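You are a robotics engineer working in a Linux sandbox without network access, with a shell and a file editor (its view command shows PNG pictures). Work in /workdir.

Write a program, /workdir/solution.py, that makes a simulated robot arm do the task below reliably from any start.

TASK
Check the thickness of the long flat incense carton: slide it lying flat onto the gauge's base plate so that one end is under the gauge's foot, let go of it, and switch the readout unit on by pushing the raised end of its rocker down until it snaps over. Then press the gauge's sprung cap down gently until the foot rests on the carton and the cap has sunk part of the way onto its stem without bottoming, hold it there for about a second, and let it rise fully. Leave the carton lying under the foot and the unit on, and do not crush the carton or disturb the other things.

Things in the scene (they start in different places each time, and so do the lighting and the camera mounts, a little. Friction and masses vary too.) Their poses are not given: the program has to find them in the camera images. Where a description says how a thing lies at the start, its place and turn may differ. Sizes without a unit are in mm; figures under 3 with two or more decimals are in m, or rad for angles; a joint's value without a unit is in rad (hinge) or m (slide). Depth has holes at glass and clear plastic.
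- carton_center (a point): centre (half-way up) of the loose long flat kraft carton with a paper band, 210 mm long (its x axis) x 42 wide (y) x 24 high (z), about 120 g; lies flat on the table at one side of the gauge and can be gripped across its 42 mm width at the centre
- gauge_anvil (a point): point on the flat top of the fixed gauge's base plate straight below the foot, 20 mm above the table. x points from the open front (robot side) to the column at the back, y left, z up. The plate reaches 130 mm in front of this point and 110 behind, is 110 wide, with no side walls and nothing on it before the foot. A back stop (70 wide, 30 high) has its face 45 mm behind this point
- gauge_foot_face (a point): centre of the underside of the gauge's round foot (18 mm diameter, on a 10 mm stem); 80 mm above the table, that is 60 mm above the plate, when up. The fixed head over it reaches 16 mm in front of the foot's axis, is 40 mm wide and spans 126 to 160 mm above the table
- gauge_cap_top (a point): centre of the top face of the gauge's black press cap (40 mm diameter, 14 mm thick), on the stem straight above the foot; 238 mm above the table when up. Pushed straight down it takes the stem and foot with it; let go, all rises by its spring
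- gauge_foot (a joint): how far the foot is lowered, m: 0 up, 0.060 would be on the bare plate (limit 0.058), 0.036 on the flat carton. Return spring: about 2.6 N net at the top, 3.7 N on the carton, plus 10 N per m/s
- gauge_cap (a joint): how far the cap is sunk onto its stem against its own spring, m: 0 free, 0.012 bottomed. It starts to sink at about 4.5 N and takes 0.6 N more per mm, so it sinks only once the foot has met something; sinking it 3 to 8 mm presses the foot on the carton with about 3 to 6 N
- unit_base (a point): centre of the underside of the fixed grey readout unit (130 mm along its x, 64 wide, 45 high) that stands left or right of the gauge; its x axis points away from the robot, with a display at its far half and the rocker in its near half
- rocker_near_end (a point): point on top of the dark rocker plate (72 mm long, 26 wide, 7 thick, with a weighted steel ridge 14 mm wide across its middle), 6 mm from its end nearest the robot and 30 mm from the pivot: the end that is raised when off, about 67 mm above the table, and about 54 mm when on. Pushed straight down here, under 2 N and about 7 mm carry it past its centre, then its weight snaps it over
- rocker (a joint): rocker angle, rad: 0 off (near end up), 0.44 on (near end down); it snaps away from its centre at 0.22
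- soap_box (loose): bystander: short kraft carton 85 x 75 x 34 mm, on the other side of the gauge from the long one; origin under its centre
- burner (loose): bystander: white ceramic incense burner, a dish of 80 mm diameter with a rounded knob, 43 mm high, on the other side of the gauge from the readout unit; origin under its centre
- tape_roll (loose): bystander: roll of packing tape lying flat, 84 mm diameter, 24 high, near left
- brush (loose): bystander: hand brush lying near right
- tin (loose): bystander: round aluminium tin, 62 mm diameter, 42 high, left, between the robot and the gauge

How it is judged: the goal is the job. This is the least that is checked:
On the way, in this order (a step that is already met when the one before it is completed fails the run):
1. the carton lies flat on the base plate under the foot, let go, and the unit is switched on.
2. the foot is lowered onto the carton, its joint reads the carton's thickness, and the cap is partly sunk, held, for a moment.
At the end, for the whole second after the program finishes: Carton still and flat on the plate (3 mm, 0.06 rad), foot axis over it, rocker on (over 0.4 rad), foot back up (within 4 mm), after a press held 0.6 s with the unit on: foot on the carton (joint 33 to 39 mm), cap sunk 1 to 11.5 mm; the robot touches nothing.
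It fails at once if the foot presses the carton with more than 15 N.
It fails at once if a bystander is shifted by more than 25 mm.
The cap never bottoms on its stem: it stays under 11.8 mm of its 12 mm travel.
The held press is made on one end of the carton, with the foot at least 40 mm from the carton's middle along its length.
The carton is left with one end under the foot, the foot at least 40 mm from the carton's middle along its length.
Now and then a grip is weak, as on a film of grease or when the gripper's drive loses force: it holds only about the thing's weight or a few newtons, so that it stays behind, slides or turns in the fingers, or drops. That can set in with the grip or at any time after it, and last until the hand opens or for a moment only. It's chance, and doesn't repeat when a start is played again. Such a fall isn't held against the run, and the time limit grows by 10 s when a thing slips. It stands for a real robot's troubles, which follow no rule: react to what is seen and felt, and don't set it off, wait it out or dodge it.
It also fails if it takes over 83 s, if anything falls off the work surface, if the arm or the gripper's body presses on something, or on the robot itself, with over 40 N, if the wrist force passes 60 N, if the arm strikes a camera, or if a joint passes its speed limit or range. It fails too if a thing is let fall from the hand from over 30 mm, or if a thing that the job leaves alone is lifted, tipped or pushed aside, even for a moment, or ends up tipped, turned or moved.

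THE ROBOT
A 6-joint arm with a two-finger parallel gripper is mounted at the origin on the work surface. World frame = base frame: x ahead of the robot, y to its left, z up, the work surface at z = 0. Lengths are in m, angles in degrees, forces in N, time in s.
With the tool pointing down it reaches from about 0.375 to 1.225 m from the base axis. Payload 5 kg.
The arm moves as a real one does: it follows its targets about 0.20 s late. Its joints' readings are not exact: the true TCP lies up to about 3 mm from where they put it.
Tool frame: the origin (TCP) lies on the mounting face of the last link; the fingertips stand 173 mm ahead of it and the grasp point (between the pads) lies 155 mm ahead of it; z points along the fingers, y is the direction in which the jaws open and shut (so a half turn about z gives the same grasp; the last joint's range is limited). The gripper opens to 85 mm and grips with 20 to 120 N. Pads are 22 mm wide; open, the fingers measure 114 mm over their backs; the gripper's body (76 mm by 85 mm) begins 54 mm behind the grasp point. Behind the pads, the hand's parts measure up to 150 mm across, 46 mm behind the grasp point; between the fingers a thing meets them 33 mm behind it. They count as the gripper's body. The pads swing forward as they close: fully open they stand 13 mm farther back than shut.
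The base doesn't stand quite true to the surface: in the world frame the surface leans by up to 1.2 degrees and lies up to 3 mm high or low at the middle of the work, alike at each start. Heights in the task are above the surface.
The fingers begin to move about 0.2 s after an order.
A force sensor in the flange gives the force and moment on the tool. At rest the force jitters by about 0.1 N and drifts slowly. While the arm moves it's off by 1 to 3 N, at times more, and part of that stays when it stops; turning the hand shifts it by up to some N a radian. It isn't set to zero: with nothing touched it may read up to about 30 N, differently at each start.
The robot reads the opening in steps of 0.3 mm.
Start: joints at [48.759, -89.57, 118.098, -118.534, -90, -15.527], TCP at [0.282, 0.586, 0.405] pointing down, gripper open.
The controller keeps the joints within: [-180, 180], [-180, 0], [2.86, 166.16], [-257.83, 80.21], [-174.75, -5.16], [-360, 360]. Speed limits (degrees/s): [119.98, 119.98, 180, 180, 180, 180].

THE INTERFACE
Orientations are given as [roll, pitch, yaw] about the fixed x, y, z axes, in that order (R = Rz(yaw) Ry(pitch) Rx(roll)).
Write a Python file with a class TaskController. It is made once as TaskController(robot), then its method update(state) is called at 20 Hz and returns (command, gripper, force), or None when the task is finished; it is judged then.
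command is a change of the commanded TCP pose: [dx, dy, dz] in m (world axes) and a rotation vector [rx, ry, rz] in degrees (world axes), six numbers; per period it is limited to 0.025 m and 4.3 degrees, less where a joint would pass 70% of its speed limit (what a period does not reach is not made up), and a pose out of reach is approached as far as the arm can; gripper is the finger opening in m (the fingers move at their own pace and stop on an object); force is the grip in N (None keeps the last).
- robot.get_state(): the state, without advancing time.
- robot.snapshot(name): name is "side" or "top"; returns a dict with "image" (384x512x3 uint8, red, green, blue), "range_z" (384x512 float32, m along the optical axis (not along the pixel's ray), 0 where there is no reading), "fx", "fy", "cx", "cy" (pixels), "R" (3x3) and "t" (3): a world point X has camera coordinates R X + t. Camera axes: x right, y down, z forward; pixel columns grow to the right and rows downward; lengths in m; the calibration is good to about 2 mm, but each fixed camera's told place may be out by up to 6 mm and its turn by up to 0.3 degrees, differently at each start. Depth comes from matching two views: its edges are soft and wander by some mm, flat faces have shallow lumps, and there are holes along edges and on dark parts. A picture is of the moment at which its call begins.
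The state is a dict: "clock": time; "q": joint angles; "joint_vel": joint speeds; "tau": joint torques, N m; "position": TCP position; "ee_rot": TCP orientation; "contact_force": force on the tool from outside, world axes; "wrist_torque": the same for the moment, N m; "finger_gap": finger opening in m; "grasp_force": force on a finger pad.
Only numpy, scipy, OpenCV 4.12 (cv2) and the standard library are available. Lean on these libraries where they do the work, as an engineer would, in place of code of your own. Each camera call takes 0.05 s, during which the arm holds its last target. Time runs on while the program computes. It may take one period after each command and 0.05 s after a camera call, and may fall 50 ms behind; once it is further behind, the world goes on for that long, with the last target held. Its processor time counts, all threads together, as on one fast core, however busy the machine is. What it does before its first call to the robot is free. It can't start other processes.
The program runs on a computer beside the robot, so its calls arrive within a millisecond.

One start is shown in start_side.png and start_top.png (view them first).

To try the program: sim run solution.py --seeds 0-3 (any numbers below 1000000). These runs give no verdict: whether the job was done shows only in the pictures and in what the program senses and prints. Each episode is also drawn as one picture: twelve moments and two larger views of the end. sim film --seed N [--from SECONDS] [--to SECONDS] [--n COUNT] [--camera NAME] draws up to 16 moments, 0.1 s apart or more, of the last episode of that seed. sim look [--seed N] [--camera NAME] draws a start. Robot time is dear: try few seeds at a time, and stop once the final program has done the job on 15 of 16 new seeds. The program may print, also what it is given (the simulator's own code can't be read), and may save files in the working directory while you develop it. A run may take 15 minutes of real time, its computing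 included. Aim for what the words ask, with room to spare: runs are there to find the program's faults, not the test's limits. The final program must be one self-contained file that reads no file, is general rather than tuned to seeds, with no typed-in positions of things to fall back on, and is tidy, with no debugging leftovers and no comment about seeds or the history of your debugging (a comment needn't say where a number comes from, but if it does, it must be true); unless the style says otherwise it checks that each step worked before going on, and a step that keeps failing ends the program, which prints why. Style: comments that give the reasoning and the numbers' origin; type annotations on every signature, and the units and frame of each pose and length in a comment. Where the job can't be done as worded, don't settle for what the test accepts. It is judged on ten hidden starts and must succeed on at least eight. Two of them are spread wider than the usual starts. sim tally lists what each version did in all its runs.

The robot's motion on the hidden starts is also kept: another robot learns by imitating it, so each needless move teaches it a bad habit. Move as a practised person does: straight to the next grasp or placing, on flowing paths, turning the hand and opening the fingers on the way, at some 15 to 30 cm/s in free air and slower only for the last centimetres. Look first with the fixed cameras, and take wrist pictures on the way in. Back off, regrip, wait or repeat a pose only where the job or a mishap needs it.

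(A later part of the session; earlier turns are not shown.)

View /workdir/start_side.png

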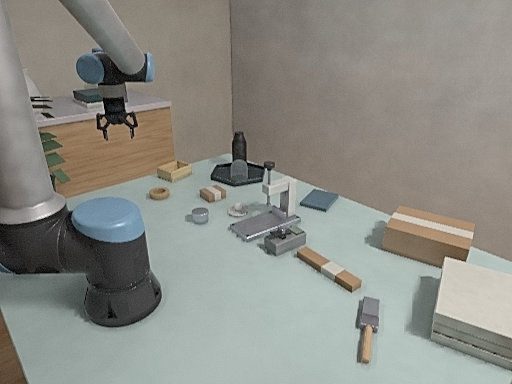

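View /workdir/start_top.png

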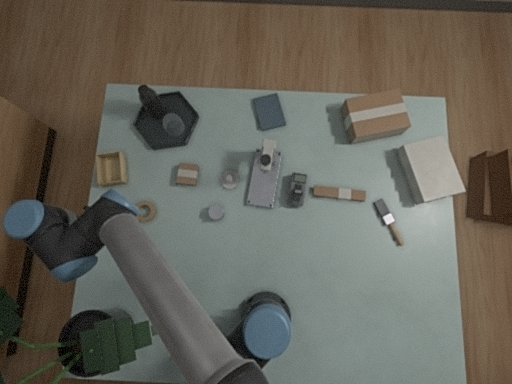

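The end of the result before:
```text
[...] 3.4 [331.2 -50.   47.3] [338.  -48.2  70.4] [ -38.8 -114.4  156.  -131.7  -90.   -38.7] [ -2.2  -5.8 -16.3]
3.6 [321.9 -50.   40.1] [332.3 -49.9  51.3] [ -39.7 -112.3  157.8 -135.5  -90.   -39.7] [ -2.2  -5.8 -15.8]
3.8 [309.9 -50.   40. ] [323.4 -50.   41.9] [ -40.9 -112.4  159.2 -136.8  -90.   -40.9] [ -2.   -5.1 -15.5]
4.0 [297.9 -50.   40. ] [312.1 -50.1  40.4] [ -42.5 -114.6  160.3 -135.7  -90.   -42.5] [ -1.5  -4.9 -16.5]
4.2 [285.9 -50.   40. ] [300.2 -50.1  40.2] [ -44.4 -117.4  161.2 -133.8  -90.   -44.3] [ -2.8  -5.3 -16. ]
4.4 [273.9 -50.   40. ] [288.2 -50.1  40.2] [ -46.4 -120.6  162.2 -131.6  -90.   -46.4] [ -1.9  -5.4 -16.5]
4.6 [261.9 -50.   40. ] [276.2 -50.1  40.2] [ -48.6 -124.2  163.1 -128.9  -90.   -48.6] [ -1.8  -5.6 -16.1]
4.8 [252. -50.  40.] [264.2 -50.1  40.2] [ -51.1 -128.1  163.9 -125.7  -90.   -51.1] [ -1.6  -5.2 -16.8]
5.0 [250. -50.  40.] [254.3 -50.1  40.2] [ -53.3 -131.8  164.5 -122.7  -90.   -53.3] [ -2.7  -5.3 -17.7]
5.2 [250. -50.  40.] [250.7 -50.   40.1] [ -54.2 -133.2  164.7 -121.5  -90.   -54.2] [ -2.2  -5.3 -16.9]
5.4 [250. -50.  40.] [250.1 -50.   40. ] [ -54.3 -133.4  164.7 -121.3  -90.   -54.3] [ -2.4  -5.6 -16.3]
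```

```bash
cd /workdir; cat > solution.py <<'E'
"""Check the thickness of the incense carton on the gauge.

The fixed cameras locate the gauge, the readout unit and the carton. The hand lays the carton on
the front of the plate and slides it under the foot, tips the rocker and presses the cap. The
cameras are good to some mm only, so every height that matters is found by touch.

Units are m, rad, s and N. Positions are in the *table frame* unless a comment says otherwise: the
world frame, leaned and shifted so that the work surface is z = 0. A pose is
[x, y, z, roll, pitch, yaw] with R = Rz Ry Rx. The hand's pose is that of its shut fingertips; with
all angles zero it points straight down and its jaws move along y.
"""
from collections import deque
from collections.abc import Callable, Generator, Iterable
from typing import Any

import cv2
import numpy as np
from scipy.optimize import isotonic_regression, least_squares
from scipy.spatial import cKDTree
from scipy.spatial.transform import Rotation

Array = np.ndarray
Command = tuple[Array, float, float]  # TCP change (m, degrees; world axes), opening (m), grip (N)
Steps = Generator[Command, None, None]  # yields one command per period
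Guarded = Generator[Command, None, bool]  # the same; returns whether its guard fired
Leg = tuple[Array, float]  # hand pose to go to, speed (m/s)
Guard = Callable[[], bool]

# Sizes from the task description, m. Boxes are given by half their edges.
CARTON = np.array([0.105, 0.021, 0.012])
PLATE = np.array([0.120, 0.055, 0.020])  # centred on the table: only the upper half is real
UNIT = np.array([0.065, 0.032, 0.045])  # likewise
ANVIL_X = 0.010  # the plate runs from 130 mm before the foot to 110 behind it
CAP_TOP = 0.238
FOOT_TRAVEL = 0.036  # until the foot rests on the flat carton
FINGER_LENGTH = 0.173  # TCP to shut fingertips
HAND = np.array([0.045, 0.075])  # outline from above: wrist (seen in pictures), finger links

# Measured in depth pictures, m.
ROCKER_X = -0.053  # unit frame: 31 mm before the rocker's ridge, so 5 mm from its near end
TOWER = np.linspace([0.0, 0.0, 0.0], [0.095, 0.0, 0.0], 6)  # gauge frame: line from cap to column
TOWER_RADIUS = 0.022  # cap, head and column lie within this of that line

# The carton's middle along the gauge's x, m from the foot.
ENTRY_X = -0.150  # its end is still 25 mm short of the cap's outline
LANDING_X = -0.120  # its middle is just over the plate
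PLACED_X = -0.081  # end 24 mm past the foot and 21 short of the stop; wrist 16 mm from the cap

GRIP = 20.0  # N; the gripper's least, and ample for 1.2 N of weight
GRIP_DEPTH = 0.018  # m below the carton's top: leaves 6 mm for errors in the table's height
OPEN_GAP = 0.070  # m; 14 mm of room on either side of the carton
CLEARANCE = 0.025  # m above things passed over; rounding the corners of a path takes part of it

PERIOD = 0.05  # s
FAST, BRISK, SLOW = 0.27, 0.16, 0.06  # m/s: free air, near things, last centimetres
CREEP = 0.006  # m/s toward anything rigid: the arm lags, and builds up 25 N per mm (measured)
TURN_RATE = 1.0  # rad/s; with the base's turning added, within the wrist's speed limit
PAD_TOUCH = 0.01  # N; a free pad reads 0, one on the rocker about 0.1 (measured)

# The height map covers the table in front of the robot: its corner (x, y) and cell size in m.
MAP_CORNER, MAP_CELL, MAP_SHAPE = np.array([0.15, -0.75]), 0.005, (170, 300)


class Failed(Exception):
    """A step did not work; the message says what was seen or felt."""


# ---------------------------------------------------------------------------------- geometry

def rotation(pose: Array) -> Rotation:
    """The orientation of a pose."""
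    return Rotation.from_euler("xyz", pose[3:])


def to_local(points: Array, frame: Array) -> Array:
    """Points (m) in the frame of the pose `frame`."""
    return (points - frame[:3]) @ rotation(frame).as_matrix()


def offset(frame: Array, x: float, y: float, z: float) -> Array:
    """The pose `frame`, moved along its own axes (m)."""
    return np.r_[frame[:3] + rotation(frame).apply([x, y, z]), frame[3:]]


def at_height(pose: Array, z: float) -> Array:
    """The pose moved straight up or down to z (m)."""
    return np.r_[pose[:2], z, pose[3:]]


def wrap(angle: float, period: float = 2 * np.pi) -> float:
    """The angle (rad) brought within half a period of zero."""
    return (angle + period / 2) % period - period / 2


def box_distance(points: Array, half: Array) -> Array:
    """Signed distance (m) from a centred box or rectangle, of points in its frame."""
    beyond = np.abs(points) - half
    return np.linalg.norm(np.maximum(beyond, 0), axis=-1) + np.minimum(beyond.max(axis=-1), 0)


def outline_distance(points: Array, poses: Array, half: Array) -> Array:
    """Distance seen from above (m) of every point (columns) from a rectangle at every pose (rows)."""
    delta = points[:, 0] - poses[:, [0]] + 1j * (points[:, 1] - poses[:, [1]])
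    local = delta * np.exp(-1j * poses[:, [5]])
    return box_distance(np.stack([local.real, local.imag], axis=-1), half[:2])


def arch(heights: Array) -> Array:
    """The shortest profile over evenly spaced heights (m): a taut string, whose slope only falls."""
    slopes = isotonic_regression(np.diff(heights), increasing=False).x
    return heights[0] + np.r_[0.0, np.cumsum(slopes)]


# ------------------------------------------------------------------------------------ vision

def fit_box(points: Array, half: Array, guess: Array, free: list[int]) -> tuple[Array, float]:
    """Fit the `free` entries of a box's pose to points on it; returns the pose and the misfit."""
    pose = guess.copy()

    def residuals(values: Array) -> Array:
        pose[free] = values
        return box_distance(to_local(points, pose), half)

    # Depth noise is about 3 mm; the robust loss discounts soft edges and neighbouring things.
    fit = least_squares(residuals, guess[free], loss="cauchy", f_scale=0.003, x_scale="jac",
                        ftol=1e-4, max_nfev=25)
    pose[free] = fit.x
    return pose, fit.cost


def fit_standing_box(points: Array, half: Array, guess: Array) -> Array:
    """Refine x, y and yaw of a box standing on the table, from a cloud of the whole scene."""
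    raised = points[points[:, 2] > 0.008]
    pose = guess
    for reach in (0.015, 0.007):  # m: first as far as the cameras can disagree, then the noise
        near = raised[box_distance(to_local(raised, pose), half) < reach]
        if len(near) < 40:
            raise Failed("a thing is hidden from one of the cameras")
        pose, _ = fit_box(near, half, pose, [0, 1, 5])
    return pose


def height_map(points: Array) -> Array:
    """The highest point (m) in each cell of the map; -1 where there is none."""
    heights = np.full(MAP_SHAPE, -1.0)
    cells = ((points[:, :2] - MAP_CORNER) / MAP_CELL).astype(int)
    np.maximum.at(heights, (cells[:, 0], cells[:, 1]), points[:, 2])
    return heights


def match_rectangle(mask: Array, half: Array, max_yaw: float, name: str) -> Array:
    """The pose on the table at which a rectangle best fills the map's mask, with its rim empty."""
    grid = np.mgrid[-28:29, -28:29].reshape(2, -1).T * MAP_CELL
    poses = np.zeros((int(2 * max_yaw / np.radians(5)) + 1, 6))
    poses[:, 5] = np.linspace(-max_yaw, max_yaw, len(poses))
    scores = []
    for pose, distance in zip(poses, outline_distance(grid, poses, half)):
        inside, rim = distance < 0, (distance > 0.005) & (distance < 0.02)
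        kernel = (inside / inside.sum() - rim / rim.sum()).reshape(57, 57)
        score = cv2.filter2D(mask.astype(np.float32), -1, kernel, borderType=cv2.BORDER_CONSTANT)
        cell = np.unravel_index(score.argmax(), MAP_SHAPE)
        pose[:2] = MAP_CORNER + (np.array(cell) + 0.5) * MAP_CELL
        scores.append(score[cell])
    if max(scores) < 0.45:  # 1 is a perfect match; the plate, partly hidden, gives about 0.65
        raise Failed(f"the {name} is not to be seen")
    return poses[np.argmax(scores)]


class Camera:
    """A fixed camera whose points are referred to the table as this camera sees it."""

    def __init__(self, robot: Any, name: str) -> None:
        self.robot, self.name = robot, name
        points, kraft = self._world_points(frames=3)
        self.table = self._fit_table(points)  # pose of the table frame in the world frame
        self.shift = np.zeros(3)  # m; brings this camera into agreement with the other
        self.points, self.kraft = self._on_table(points, kraft)

    def kraft_points(self) -> Array:
        """Fresh points (m) of everything kraft-coloured that stands on the table."""
        points, _ = self._on_table(*self._world_points(frames=1, kraft_only=True))
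        return points[points[:, 2] > 0.005] + self.shift

    def _world_points(self, frames: int, kraft_only: bool = False) -> tuple[Array, Array]:
        """Points (m, world frame) averaged over some frames, and which of them are kraft-coloured."""
        shots = [self.robot.snapshot(self.name) for _ in range(frames)]
        shot, depths = shots[0], np.array([each["range_z"] for each in shots])
        readings = (depths > 0).sum(axis=0)
        red, green, blue = cv2.split(cv2.blur(shot["image"], (2, 2), anchor=(0, 0)).astype(np.float32))
        kraft = (red > 1.17 * green) & (red > 1.4 * blue)
        rows, columns = np.nonzero((2 * readings > frames) & (kraft | (not kraft_only)))
        z = depths.sum(axis=0)[rows, columns] / readings[rows, columns]
        seen = np.c_[(columns - shot["cx"]) / shot["fx"] * z, (rows - shot["cy"]) / shot["fy"] * z, z]
        return (seen - shot["t"]) @ shot["R"], kraft[rows, columns]

    @staticmethod
    def _fit_table(points: Array) -> Array:
        """Pose (world frame) of the plane through the points (m) that lie near z = 0 before the robot."""
        near = points[(np.abs(points - [0.55, 0.0, 0.0]) < [0.35, 0.55, 0.03]).all(axis=1)]
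        design, on_plane = np.c_[near[:, :2], np.ones(len(near))], np.ones(len(near), bool)
        for tolerance in (0.010, 0.006, 0.004, 0.004):
            plane = np.linalg.lstsq(design[on_plane], near[on_plane, 2], rcond=None)[0]
            on_plane = np.abs(design @ plane - near[:, 2]) < tolerance
        return np.array([0.0, 0.0, plane[2], plane[1], -plane[0], 0.0])

    def _on_table(self, points: Array, kraft: Array) -> tuple[Array, Array]:
        """Those world points that lie over the map and below the raised arm, in the table frame."""
        points = to_local(points, self.table)
        low, high = np.r_[MAP_CORNER, -0.02], np.r_[MAP_CORNER + np.array(MAP_SHAPE) * MAP_CELL, 0.2]
        keep = ((points > low) & (points < high)).all(axis=1)
        return points[keep], kraft[keep]


class Scene:
    """What the cameras found before the arm moved. All poses are in the table frame."""

    def __init__(self, robot: Any) -> None:
        self.cameras = top, side = Camera(robot, "top"), Camera(robot, "side")
        from_top = height_map(top.points)
        heights = np.where(from_top > -1, from_top, height_map(side.points))

        # The cameras err independently, by up to about 10 mm: go by the mean of the two.
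        def locate(mask: Array, half: Array, max_yaw: float, name: str) -> Array:
            guess = match_rectangle(mask, half, max_yaw, name)
            from_above = fit_standing_box(top.points, half, guess)
            return np.array([from_above, fit_standing_box(side.points, half, from_above)])

        plates = locate(np.abs(heights - PLATE[2]) < 0.007, PLATE, 1.0, "gauge")
        units = locate(np.abs(heights - 0.056) < 0.018, UNIT, 1.0, "readout unit")  # rocker and all
        top.shift = (plates[1] - plates[0] + units[1] - units[0])[:3] / 4
        side.shift = -top.shift
        self.gauge = offset(plates.mean(axis=0), ANVIL_X, 0, 0)  # on the table, under the foot
        self.unit = np.r_[units.mean(axis=0)[:5], units[0, 5]]  # its yaw shows best from above
        self.tower = self.gauge[:3] + rotation(self.gauge).apply(TOWER)

        # Pose in the world frame. Its height at the work is promised within 3 mm of zero, which is
        # better than the cameras know it (some 5 mm), so only a third of what they see is believed.
        self.table = (top.table + side.table) / 2
        self.table[2] -= offset(self.table, *self.gauge[:3])[2] * 2 / 3

        points = np.vstack([camera.points + camera.shift for camera in self.cameras])
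        kraft = np.concatenate([camera.kraft for camera in self.cameras])
        carton_high = np.abs(heights - 2 * CARTON[2]) < 0.007
        # A smear of the band's length (40 mm) lets the white band count as kraft.
        near_kraft = cv2.dilate((height_map(points[kraft]) > 0.01).astype(np.uint8), np.ones((11, 11)))
        guess = match_rectangle(carton_high & (near_kraft > 0), CARTON, np.pi / 2, "carton")
        self.carton = fit_standing_box(points, CARTON, at_height(guess, CARTON[2]))  # its middle

        others = box_distance(to_local(points, self.carton), CARTON) > 0.02
        self.other_kraft = cKDTree(points[kraft & others])
        cells = np.argwhere(heights > 0.010)
        things = np.c_[MAP_CORNER + (cells + 0.5) * MAP_CELL, heights[tuple(cells.T)]] + top.shift
        in_carton = outline_distance(things, self.carton[None], CARTON)[0] < 0.015
        in_tower = cKDTree(self.tower[:, :2]).query(things[:, :2])[0] < TOWER_RADIUS + 0.02
        self.things = things[~in_carton & ~in_tower]  # tops (m) of all but carton and tower

    def height_under(self, poses: Array, half: Array) -> Array:
        """Height (m) of the tallest thing under a rectangle at each pose; the tower is left out."""
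        reach = np.hypot(*half[:2])
        near = self.things[cKDTree(poses[:, :2]).query(self.things[:, :2])[0] < reach]
        return np.where(outline_distance(near, poses, half) < 0, near[:, 2], 0).max(axis=1, initial=0)

    def tower_gap(self, poses: Array, half: Array) -> Array:
        """Room (m), seen from above, between the gauge's tower and a rectangle at each pose."""
        return outline_distance(self.tower, poses, half).min(axis=1) - TOWER_RADIUS

    def find_carton(self) -> Array | None:
        """Pose of the carton's middle, however it lies now; None unless both its ends are in view."""
        points = np.vstack([camera.kraft_points() for camera in self.cameras])
        points = points[np.isinf(self.other_kraft.query(points, distance_upper_bound=0.012)[0])]
        if len(points) < 60:
            return None
        # Drop strays: keep the most points that lie around one line through two of them.
        first, second = np.random.default_rng(0).choice(points, (2, 40, 1))
        axes = (second - first) / (np.linalg.norm(second - first, axis=2, keepdims=True) + 1e-9)
        spans = points - first
        along = (spans * axes).sum(axis=2)
        around = ((spans ** 2).sum(axis=2) - along ** 2 < 0.045 ** 2) & (np.abs(along) < 0.23)
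        points = points[around[around.sum(axis=1).argmax()]]

        middle = points.mean(axis=0)
        axis = np.linalg.svd(points - middle, full_matrices=False)[2][0]
        ends = np.percentile((points - middle) @ axis, [0.5, 99.5])
        if abs(np.ptp(ends) - 2 * CARTON[0]) > 0.025:
            return None
        middle += axis * ends.mean() - [0, 0, 0.008]  # the faces in view lie above the middle
        angles = [-np.arcsin(axis[2]), np.arctan2(axis[1], axis[0])]
        fits = [fit_box(points, CARTON, np.r_[middle, roll, angles], list(range(6)))
                for roll in (0.0, np.pi / 2)]
        pose = min(fits, key=lambda fit: fit[1])[0]
        pose[3] = wrap(pose[3], np.pi)
        for support in (0.0, PLATE[2]):  # lying flat, its height is known better than it is seen
            if abs(pose[2] - CARTON[2] - support) < 0.005 and abs(pose[4]) < 0.05 and abs(pose[3]) < 0.4:
                pose[2:5] = support + CARTON[2], 0.0, 0.0
        return pose

    def on_plate(self, carton: Array) -> bool:
        """Whether a carton at this pose lies flat on the plate, roughly along it."""
        x, y, z = to_local(carton[:3], self.gauge)
        return bool(abs(z - PLATE[2] - CARTON[2]) < 0.001 and -0.135 < x < 0 and abs(y) < 0.04
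                    and abs(wrap(carton[5] - self.gauge[5], np.pi)) < 0.5)

    def under_foot(self, carton: Array) -> bool:
        """Whether the whole foot (9 mm radius) is over one end of a carton that lies on the plate."""
        x, y, _ = np.abs(to_local(self.gauge[:3], carton))
        return self.on_plate(carton) and bool(0.050 < x < CARTON[0] - 0.010 and y < CARTON[1] - 0.010)


# ------------------------------------------------------------------------------------ motion

class Hand:
    """Streams smooth commands along straight legs and keeps what the robot senses."""

    DOWN = Rotation.from_euler("x", np.pi)  # the tool frame in the hand's frame
    WINDOW = np.hanning(9)[1:-1] / np.hanning(9).sum()  # rounds corners and starts over 0.35 s

    def __init__(self, table: Array, state: dict) -> None:
        self.table = table  # pose of the table frame in the world frame
        self.opening = state["finger_gap"]  # m, as ordered
        self.forces: deque[Array] = deque(maxlen=8)  # N, world axes
        self.zero = np.zeros(3)  # N
        self.aims = deque([np.zeros(6)], maxlen=len(self.WINDOW))  # latest unsmoothed poses
        self.sense(state)
        self.halt()
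        self.sent = self.pose  # the pose last commanded

    def sense(self, state: dict) -> None:
        """Take in the state of this period."""
        tool = rotation(self.table).inv() * Rotation.from_euler("xyz", state["ee_rot"], degrees=True)
        tips = to_local(state["position"], self.table) + tool.apply([0, 0, FINGER_LENGTH])
        self.pose = np.r_[tips, (tool * self.DOWN).as_euler("xyz")]
        self.pose[5] = self.aim[5] + wrap(self.pose[5] - self.aim[5])
        self.gap, self.pad = state["finger_gap"], state["grasp_force"]  # m, N
        self.forces.append(np.asarray(state["contact_force"]))

    @property
    def aim(self) -> Array:
        """The pose at which the legs so far end."""
        return self.aims[-1]

    def tare(self) -> None:
        """Zero the wrist force; its offset changes with every move and turn."""
        self.zero = np.mean(self.forces, axis=0)

    def load(self) -> float:
        """Upward force (N) on the hand since the last tare."""
        return self.forces[-1][2] - self.zero[2]

    def bumped(self) -> bool:
        """Whether the force has jumped by far more than the 1 to 3 N that moving causes."""
        return bool(np.linalg.norm(self.forces[-1] - np.median(self.forces, axis=0)) > 10.0)

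    def holding(self) -> bool:
        """Whether the shut fingers stand the carton's width apart."""
        return self.opening == 0 and abs(self.gap - 2 * CARTON[1]) < 0.006

    def halt(self) -> None:
        """Stop where the hand is, taking back the lead of the commands over the arm."""
        self.aims.extend([self.pose] * len(self.WINDOW))

    def follow(self, legs: Iterable[Leg], until: Guard = bool) -> Guarded:
        """Go along the legs. This returns in mid-motion, so that further legs follow on smoothly."""
        poses, times = [self.aim], [0.0]
        for pose, speed in legs:
            change = pose - poses[-1]
            times.append(times[-1] + max(np.linalg.norm(change[:3]) / speed,
                                         np.linalg.norm(change[3:]) / TURN_RATE, 1e-6))
            poses.append(pose)
        for time in np.linspace(0, times[-1], max(round(times[-1] / PERIOD), 1) + 1)[1:]:
            if until():
                return True
            yield self._command(np.array([np.interp(time, times, each) for each in np.transpose(poses)]))
        return False

    def wait(self, seconds: float, until: Guard = bool) -> Guarded:
        """Keep the aim for so long."""
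        for _ in range(round(seconds / PERIOD)):
            if until():
                return True
            yield self._command(self.aim)
        return until()

    def arrive(self, within: float, until: Guard = bool) -> Guarded:
        """Let the arm catch up with its aim, to `within` m."""
        def there() -> bool:
            return until() or bool(np.linalg.norm((self.aim - self.pose)[:3]) < within)

        if not (yield from self.wait(1.2, there)) and abs(self.load()) < 10.0:
            self.sent = self.pose  # the controller cut a command short, and does not make that up
            yield from self.wait(1.2, there)
        return until()

    def _command(self, aim: Array) -> Command:
        """Move the aim to a pose, and command the smoothed pose."""
        self.aims.append(aim)
        before, self.sent = self.sent, self.WINDOW @ np.array(self.aims)
        lean = rotation(self.table)
        move = offset(self.sent, 0, 0, FINGER_LENGTH)[:3] - offset(before, 0, 0, FINGER_LENGTH)[:3]
        turn = (rotation(self.sent) * rotation(before).inv()).as_rotvec(degrees=True)
        return np.r_[lean.apply(move), lean.apply(turn)], self.opening, GRIP


# --------------------------------------------------------------------------------------- job

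class TaskController:
    """Runs the job as a generator that yields one command per period."""

    def __init__(self, robot: Any) -> None:
        self.robot = robot
        self.hand: Hand | None = None
        self.steps = self.job()

    def update(self, state: dict) -> Command | None:
        """The next command, or None when the job is done or given up."""
        if self.hand:
            self.hand.sense(state)
        try:
            return next(self.steps, None)
        except Failed as reason:
            print(f"Giving up: {reason}.")
            return None

    def job(self) -> Steps:
        """The whole task."""
        self.scene = Scene(self.robot)
        self.hand = Hand(self.scene.table, self.robot.get_state())
        self.carton: Array | None = self.scene.carton  # pose of its middle; None if unknown
        self.grasp = np.zeros(3)  # m; the fingertips in the held carton's frame
        self.rocker_x = ROCKER_X  # m, unit frame
        yield from self.attempt("placing the carton", self.place_carton, tries=5)
        yield from self.go_to_rocker()
        yield from self.attempt("switching on", self.tip_rocker, tries=3)
        yield from self.go_to_cap()
        yield from self.attempt("pressing the cap", self.press_cap, tries=2)
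        print("Done: carton under the foot, unit on, cap pressed and risen.")

    @staticmethod
    def attempt(name: str, step: Callable[[], Steps], tries: int) -> Steps:
        """Run a step until it works."""
        for _ in range(tries):
            try:
                return (yield from step())
            except Failed as reason:
                print(f"Trouble {name}: {reason}.")
        raise Failed(f"{name} failed {tries} times")

    def travel(self, legs: Iterable[Leg], carrying: bool = False) -> Steps:
        """Follow legs through free air, stopping at a bump or when the carton is lost."""
        hand = self.hand
        if (yield from hand.follow(legs, lambda: hand.bumped() or (carrying and not hand.holding()))):
            reason = "the hand bumped into something" if hand.bumped() else "the carton slipped out"
            hand.halt()
            yield from hand.follow([(hand.aim + [0, 0, 0.01, 0, 0, 0], BRISK)])
            yield from hand.wait(0.5)  # whatever fell or was knocked comes to rest
            raise Failed(reason)

    # ----- the carton

    def place_carton(self) -> Steps:
        """Bring the carton under the foot from wherever it is, let go, and look at the result."""
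        hand, scene = self.hand, self.scene
        on_plate = False
        if not hand.holding():
            if self.carton is None:
                yield from self.look_for_carton()
                if scene.under_foot(self.carton):
                    return
            carton, self.carton = self.carton, None
            on_plate = scene.on_plate(carton)
            yield from self.pick(carton)
        if not on_plate:
            yield from self.carry()
            yield from self.land()
        yield from self.slide()
        yield from self.look_for_carton()
        if not scene.under_foot(self.carton):
            raise Failed("the carton does not lie flat with its end under the foot")

    def look_for_carton(self) -> Steps:
        """Open the hand and find the carton, moving the arm only if it hides it."""
        hand = self.hand
        hand.opening = OPEN_GAP
        yield from hand.wait(1.0, lambda: hand.gap > OPEN_GAP - 0.015)
        self.carton = self.scene.find_carton()
        above = at_height(hand.aim, CAP_TOP + 2 * CLEARANCE)
        aside = np.r_[Rotation.from_euler("z", 0.7).apply(above[:3]), above[3:]]  # away from the side camera
        for vantage in (above, aside):
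            if self.carton is None:
                yield from hand.follow([(vantage, FAST)])
                yield from hand.arrive(0.01)
                self.carton = self.scene.find_carton()
        if self.carton is None:
            raise Failed("the carton is not to be seen")

    def gauge_pose(self, x: float, y: float, z: float) -> Array:
        """A pose square to the gauge at a point of its frame (m), with the yaw nearest the hand's."""
        pose = offset(self.scene.gauge, x, y, z)
        pose[5] = self.hand.aim[5] + wrap(pose[5] - self.hand.aim[5])
        return pose

    def choose_grasp(self, carton: Array) -> tuple[Array, Array]:
        """The hand's pose for taking the carton, and the fingertips' place in the carton's frame (m).

        The end toward the hand's +x goes under the foot. The middle is best, as the weight has no
        lever there; a grasp further back serves when a fallen carton lies close to something.
        """
        hand, scene = self.hand, self.scene
        options = []
        for half_turns in (0, 1):
            turn = wrap(carton[5] + half_turns * np.pi - scene.gauge[5])
            frame = np.r_[carton[:3], 0.0, carton[4] * (-1) ** half_turns, scene.gauge[5] + turn]
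            turning = abs(frame[5] - hand.aim[5]) + 1.2 * abs(turn)  # turning it loaded weighs more
            for back in (0.0, 0.02, 0.04, 0.06):
                grasp = np.array([-back, 0.0, CARTON[2] - GRIP_DEPTH])
                pose = offset(frame, *grasp)
                fingers = np.array([offset(pose, 0, side * (OPEN_GAP / 2 + 0.004), 0) for side in (-1, 1)])
                blocked = scene.height_under(fingers, np.array([0.014, 0.012])).max() > pose[2] + 0.002
                if not blocked and scene.tower_gap(pose[None], HAND)[0] > 0.006:
                    options.append((turning + 30 * back, pose, grasp))
        if not options:
            raise Failed("there is no room for the fingers beside the carton")
        return min(options, key=lambda option: option[0])[1:]

    def pick(self, carton: Array) -> Steps:
        """Fly to the carton, over whatever is in the way, and grip it across its width."""
        hand, scene = self.hand, self.scene
        goal, self.grasp = self.choose_grasp(carton)
        hand.opening = OPEN_GAP
        path = np.linspace(hand.aim, offset(goal, 0, 0, 0.055), 40)
        if np.linalg.norm((goal - hand.aim)[:2]) > 0.01 or abs(goal[5] - hand.aim[5]) > 0.1:
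            floor = np.maximum(scene.height_under(path, HAND), goal[2] + GRIP_DEPTH) + CLEARANCE
            room = scene.tower_gap(path, HAND)
            floor[room < min(CLEARANCE, room[0], room[-1]) - 0.005] = CAP_TOP + CLEARANCE
            path[:, 2] = arch(np.maximum(path[:, 2], floor))
            yield from self.travel([(pose, FAST) for pose in path] + [(offset(goal, 0, 0, 0.02), BRISK)])
        yield from self.travel([(goal, SLOW)])
        hand.tare()
        yield from hand.arrive(0.006)  # the fingers start 0.2 s late, by when the arm is there
        hand.opening = 0.0
        yield from hand.wait(1.2, lambda: hand.pad > 0.7 * GRIP)
        if not hand.holding() or hand.pad < 0.7 * GRIP:
            hand.opening = OPEN_GAP
            raise Failed(f"the grip is {hand.gap * 1000:.0f} mm wide with {hand.pad:.0f} N")

    def carry(self) -> Steps:
        """Take the carton on a low curve to the open front of the gauge, turning it on the way."""
        hand, scene = self.hand, self.scene
        start = offset(hand.aim, *-self.grasp)  # the path is that of the carton's middle
        start[3:5] = 0.0
        end = self.gauge_pose(ENTRY_X, 0, PLATE[2] + CARTON[2] + 0.012)
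        side = to_local(start[:3], scene.gauge)[1]
        share = np.linspace(0, 1, 40)[:, None]
        # A Bezier curve, bowed toward the robot as little as lets carton and hand pass the tower.
        options = []
        for bow in (0.01, 0.04, 0.07, 0.10):
            corner = self.gauge_pose(ENTRY_X - bow, side / 3, end[2])
            path = (1 - share) ** 2 * start + 2 * share * (1 - share) * corner + share ** 2 * end
            room = np.minimum(scene.tower_gap(path, CARTON), scene.tower_gap(path, HAND))
            options.append((min(room.min(), 0.02) - 0.02 * bow, path))
        path = max(options, key=lambda option: option[0])[1]
        floor = scene.height_under(path, CARTON + 0.012) + CARTON[2] + CLEARANCE
        floor[0] = max(floor[0], start[2] + CLEARANCE)
        path[:, 2] = arch(floor)
        legs = [(offset(pose, *self.grasp), FAST if 0 < index < 34 else BRISK)
                for index, pose in enumerate(path)]
        yield from self.travel(legs, carrying=True)

    def land(self) -> Steps:
        """Lay the carton on the front of the plate, by touch."""
        hand = self.hand
        level = offset(self.gauge_pose(LANDING_X, 0, PLATE[2] + CARTON[2]), *self.grasp)
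        hand.tare()

        def landed() -> bool:
            # A carton that has turned in the fingers touches early; some N more set it level.
            return hand.load() > (3.0 if hand.pose[2] < level[2] + 0.003 else 9.0) or not hand.holding()

        # Table and plate are measured alike, so the touch comes within about 2 mm of `level`.
        legs = [(offset(level, -0.004, 0, 0.012), BRISK), (offset(level, 0, 0, 0.003), SLOW),
                (offset(level, 0, 0, -0.004), CREEP)]
        if not (yield from hand.follow(legs, landed)):
            yield from hand.arrive(0.0005, landed)
        hand.halt()
        if not hand.holding():
            raise Failed("the carton slipped out")

    def slide(self) -> Steps:
        """Slide the carton along the plate until its end is under the foot."""
        hand = self.hand
        goal = at_height(self.gauge_pose(PLACED_X + self.grasp[0], 0, 0), hand.aim[2])
        yield from hand.wait(0.15)  # the push of the touchdown fades

        def stuck() -> bool:
            return np.linalg.norm(hand.forces[-1] - hand.zero) > 25.0  # far above its friction

        if (yield from hand.follow([(goal, SLOW)], stuck)) or (yield from hand.arrive(0.005, stuck)):
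            hand.halt()

    # ----- the rocker

    def over_rocker(self, z: float) -> Array:
        """The hand's pose at height z (m) over the rocker's near end, square to the gauge."""
        return np.r_[offset(self.scene.unit, self.rocker_x, 0, z)[:3], self.gauge_pose(0, 0, 0)[3:]]

    def go_to_rocker(self) -> Steps:
        """Rise from the carton and swing round the front of the tower, shutting the fingers."""
        hand = self.hand
        goal = self.over_rocker(0.095)  # 20 mm above the rocker's ridge
        x, y, _ = to_local((hand.aim + goal)[:3] / 2, self.scene.gauge)
        yield from self.travel([(at_height(hand.aim, max(hand.aim[2], 0.075)), BRISK)])
        hand.opening = 0.0
        yield from self.travel([(self.gauge_pose(min(x, PLACED_X - 0.01), y, 0.10), FAST), (goal, BRISK)])

    def tip_rocker(self) -> Steps:
        """Push the rocker's near end down until it is felt to fall away from the fingertips.

        Measured: the fingertips meet its edge at 68 mm, it snaps 7.5 mm lower, and its rigid stop
        comes 12 mm lower. Its force is lost in the wrist's noise, but the pads feel it.
        """
        hand = self.hand
        yield from self.travel([(self.over_rocker(0.074), SLOW)])
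        hand.tare()

        def touched() -> bool:
            return hand.pad > PAD_TOUCH and hand.gap < 0.002

        def firm() -> bool:
            return hand.load() > 5.0

        search = [(self.over_rocker(0.061), 0.015), (self.over_rocker(0.050), CREEP)]
        found = yield from hand.follow(search, lambda: touched() or firm())
        top = hand.pose[2]

        def snapped() -> bool:
            return hand.pose[2] < top - 0.005 and not touched()

        if found and not (yield from hand.follow([(self.over_rocker(top - 0.009), 0.015)], firm)):
            yield from hand.wait(1.0, lambda: snapped() or firm())
        if found and snapped():
            return
        hand.halt()
        if firm() and hand.pose[2] < 0.061:  # it lies on its stop: on as well
            return
        self.rocker_x += -0.008 if found else 0.008  # away from the ridge, or onto the plate
        yield from hand.follow([(at_height(hand.aim, 0.09), BRISK), (self.over_rocker(0.09), SLOW)])
        raise Failed("the rocker did not snap over" if found else "the rocker was not felt")

    # ----- the cap

    def go_to_cap(self) -> Steps:
        """Rise beside the tower, leaning in as the wide parts of the hand get above it."""
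        x, y, _ = to_local(self.hand.aim[:3], self.scene.gauge)
        yield from self.travel([(self.gauge_pose(x, y, 0.09), BRISK),
                                (self.gauge_pose(0.8 * x, 0.8 * y, CAP_TOP - 0.02), FAST),
                                (self.gauge_pose(0.45 * x, 0.45 * y, CAP_TOP + CLEARANCE), FAST),
                                (self.gauge_pose(0, 0, CAP_TOP + CLEARANCE), BRISK)])

    def press_cap(self) -> Steps:
        """Lower the foot onto the carton, sink the cap half-way, hold for a second and let it rise."""
        hand = self.hand
        sink = 0.0055  # m; the middle of the 3 to 8 mm asked for, which takes 4.5 + 5.5 * 0.6 = 7.8 N
        above = self.gauge_pose(0, 0, CAP_TOP + CLEARANCE)
        yield from self.travel([(at_height(above, CAP_TOP + 0.008), SLOW)])
        hand.tare()
        speed = 0.03  # m/s; the damper adds only 0.3 N

        def touched() -> bool:
            return hand.pad > 0.3 or hand.load() > 4.0  # the spring pushes back with 2.6 N at once

        def too_hard() -> bool:
            return hand.load() > 11.0  # the cap would bottom at 11.7 N

        trouble = "the cap was not felt"
        if (yield from hand.follow([(at_height(above, CAP_TOP - 0.025), speed)], touched)):
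            top = hand.pose[2] + speed * PERIOD / 2  # the touch came within the last period
            legs = [(at_height(above, top - FOOT_TRAVEL + 0.002), speed),
                    (at_height(above, top - FOOT_TRAVEL - sink), 0.012)]
            if (yield from hand.follow(legs, too_hard)) or (yield from hand.arrive(0.001, too_hard)):
                hand.halt()
                trouble = "the cap went hard too soon"
            else:
                yield from hand.wait(1.0)
                hold = np.mean(hand.forces, axis=0)[2] - hand.zero[2]
                # With nothing under the foot it would be 3.9 N.
                trouble = "" if hold > 5.5 else f"the cap pushes back with only {hold:.1f} N"
            # The cap follows the fingertips up, and should leave them where they first met it.
            yield from hand.follow([(above, 0.08)], lambda: not touched())
            yield from hand.wait(1.0, lambda: not touched())
            if hand.pose[2] < top - 0.004:
                trouble = trouble or "the cap did not rise fully"
        yield from hand.follow([(above, 0.08)])
        yield from hand.arrive(0.003)
        if trouble:
            raise Failed(trouble)
E
cat > off.py <<'E'
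import pickle,numpy as np,time,glob,cv2
import solution as S
np.set_printoptions(precision=3,suppress=True,linewidth=170)
class R:
    def __init__(s,d): s.d=d;s.n=0
    def snapshot(s,n): s.n+=1;return s.d[n][s.n%3]
    def get_state(s): return s.d['state']
if __name__=='__main__':
  cv2.setNumThreads(1)
  for f in sorted(glob.glob('data/*.pkl')):
    r=R(pickle.load(open(f,'rb')));t=time.process_time();sc=S.Scene(r);t1=time.process_time();c=sc.find_carton();t2=time.process_time()
    print(f[-7:-4],f'{t1-t:.2f} {t2-t1:.2f}',sc.gauge[[0,1,5]],S.to_local(sc.unit[:3],sc.gauge)[:2],sc.carton[[0,1,5]],sc.table[2:5]*1e3,None if c is None else np.r_[S.to_local(c[:3],sc.carton)*1e3,c[3:5],S.wrap(c[5]-sc.carton[5],np.pi)])
    for cam in sc.cameras:
        s=r.d[cam.name][0];px=[]
        for x in(-.08,-.06,.06,.08):
            w=S.offset(cam.table,*(S.offset(sc.carton,x,0,.012)[:3]-cam.shift))[:3];p=s['R']@w+s['t'];u,v=int(round(p[0]/p[2]*s['fx']+s['cx'])),int(round(p[1]/p[2]*s['fy']+s['cy']));px.append(s['image'][v,u])
        m=np.mean(px,0);print('      ',cam.name,m,m[0]/m[1:],end='')
    print()
E
OMP_NUM_THREADS=1 python3 off.py
```

```text
Traceback (most recent call last):
  File "/workdir/off.py", line 11, in <module>
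    r=R(pickle.load(open(f,'rb')));t=time.process_time();sc=S.Scene(r);t1=time.process_time();c=sc.find_carton();t2=time.process_time()
                                                            ~~~~~~~^^^
  File "/workdir/solution.py", line 245, in __init__
    near_kraft = cv2.dilate((height_map(points[kraft]) > 0.01).astype(np.uint8), np.ones((11, 11)))
                             ~~~~~~~~~~^^^^^^^^^^^^^^^
  File "/workdir/solution.py", line 147, in height_map
    np.maximum.at(heights, (cells[:, 0], cells[:, 1]), points[:, 2])
    ~~~~~~~~~~~~~^^^^^^^^^^^^^^^^^^^^^^^^^^^^^^^^^^^^^^^^^^^^^^^^^^^
IndexError: index 170 is out of bounds for axis 0 with size 170
```

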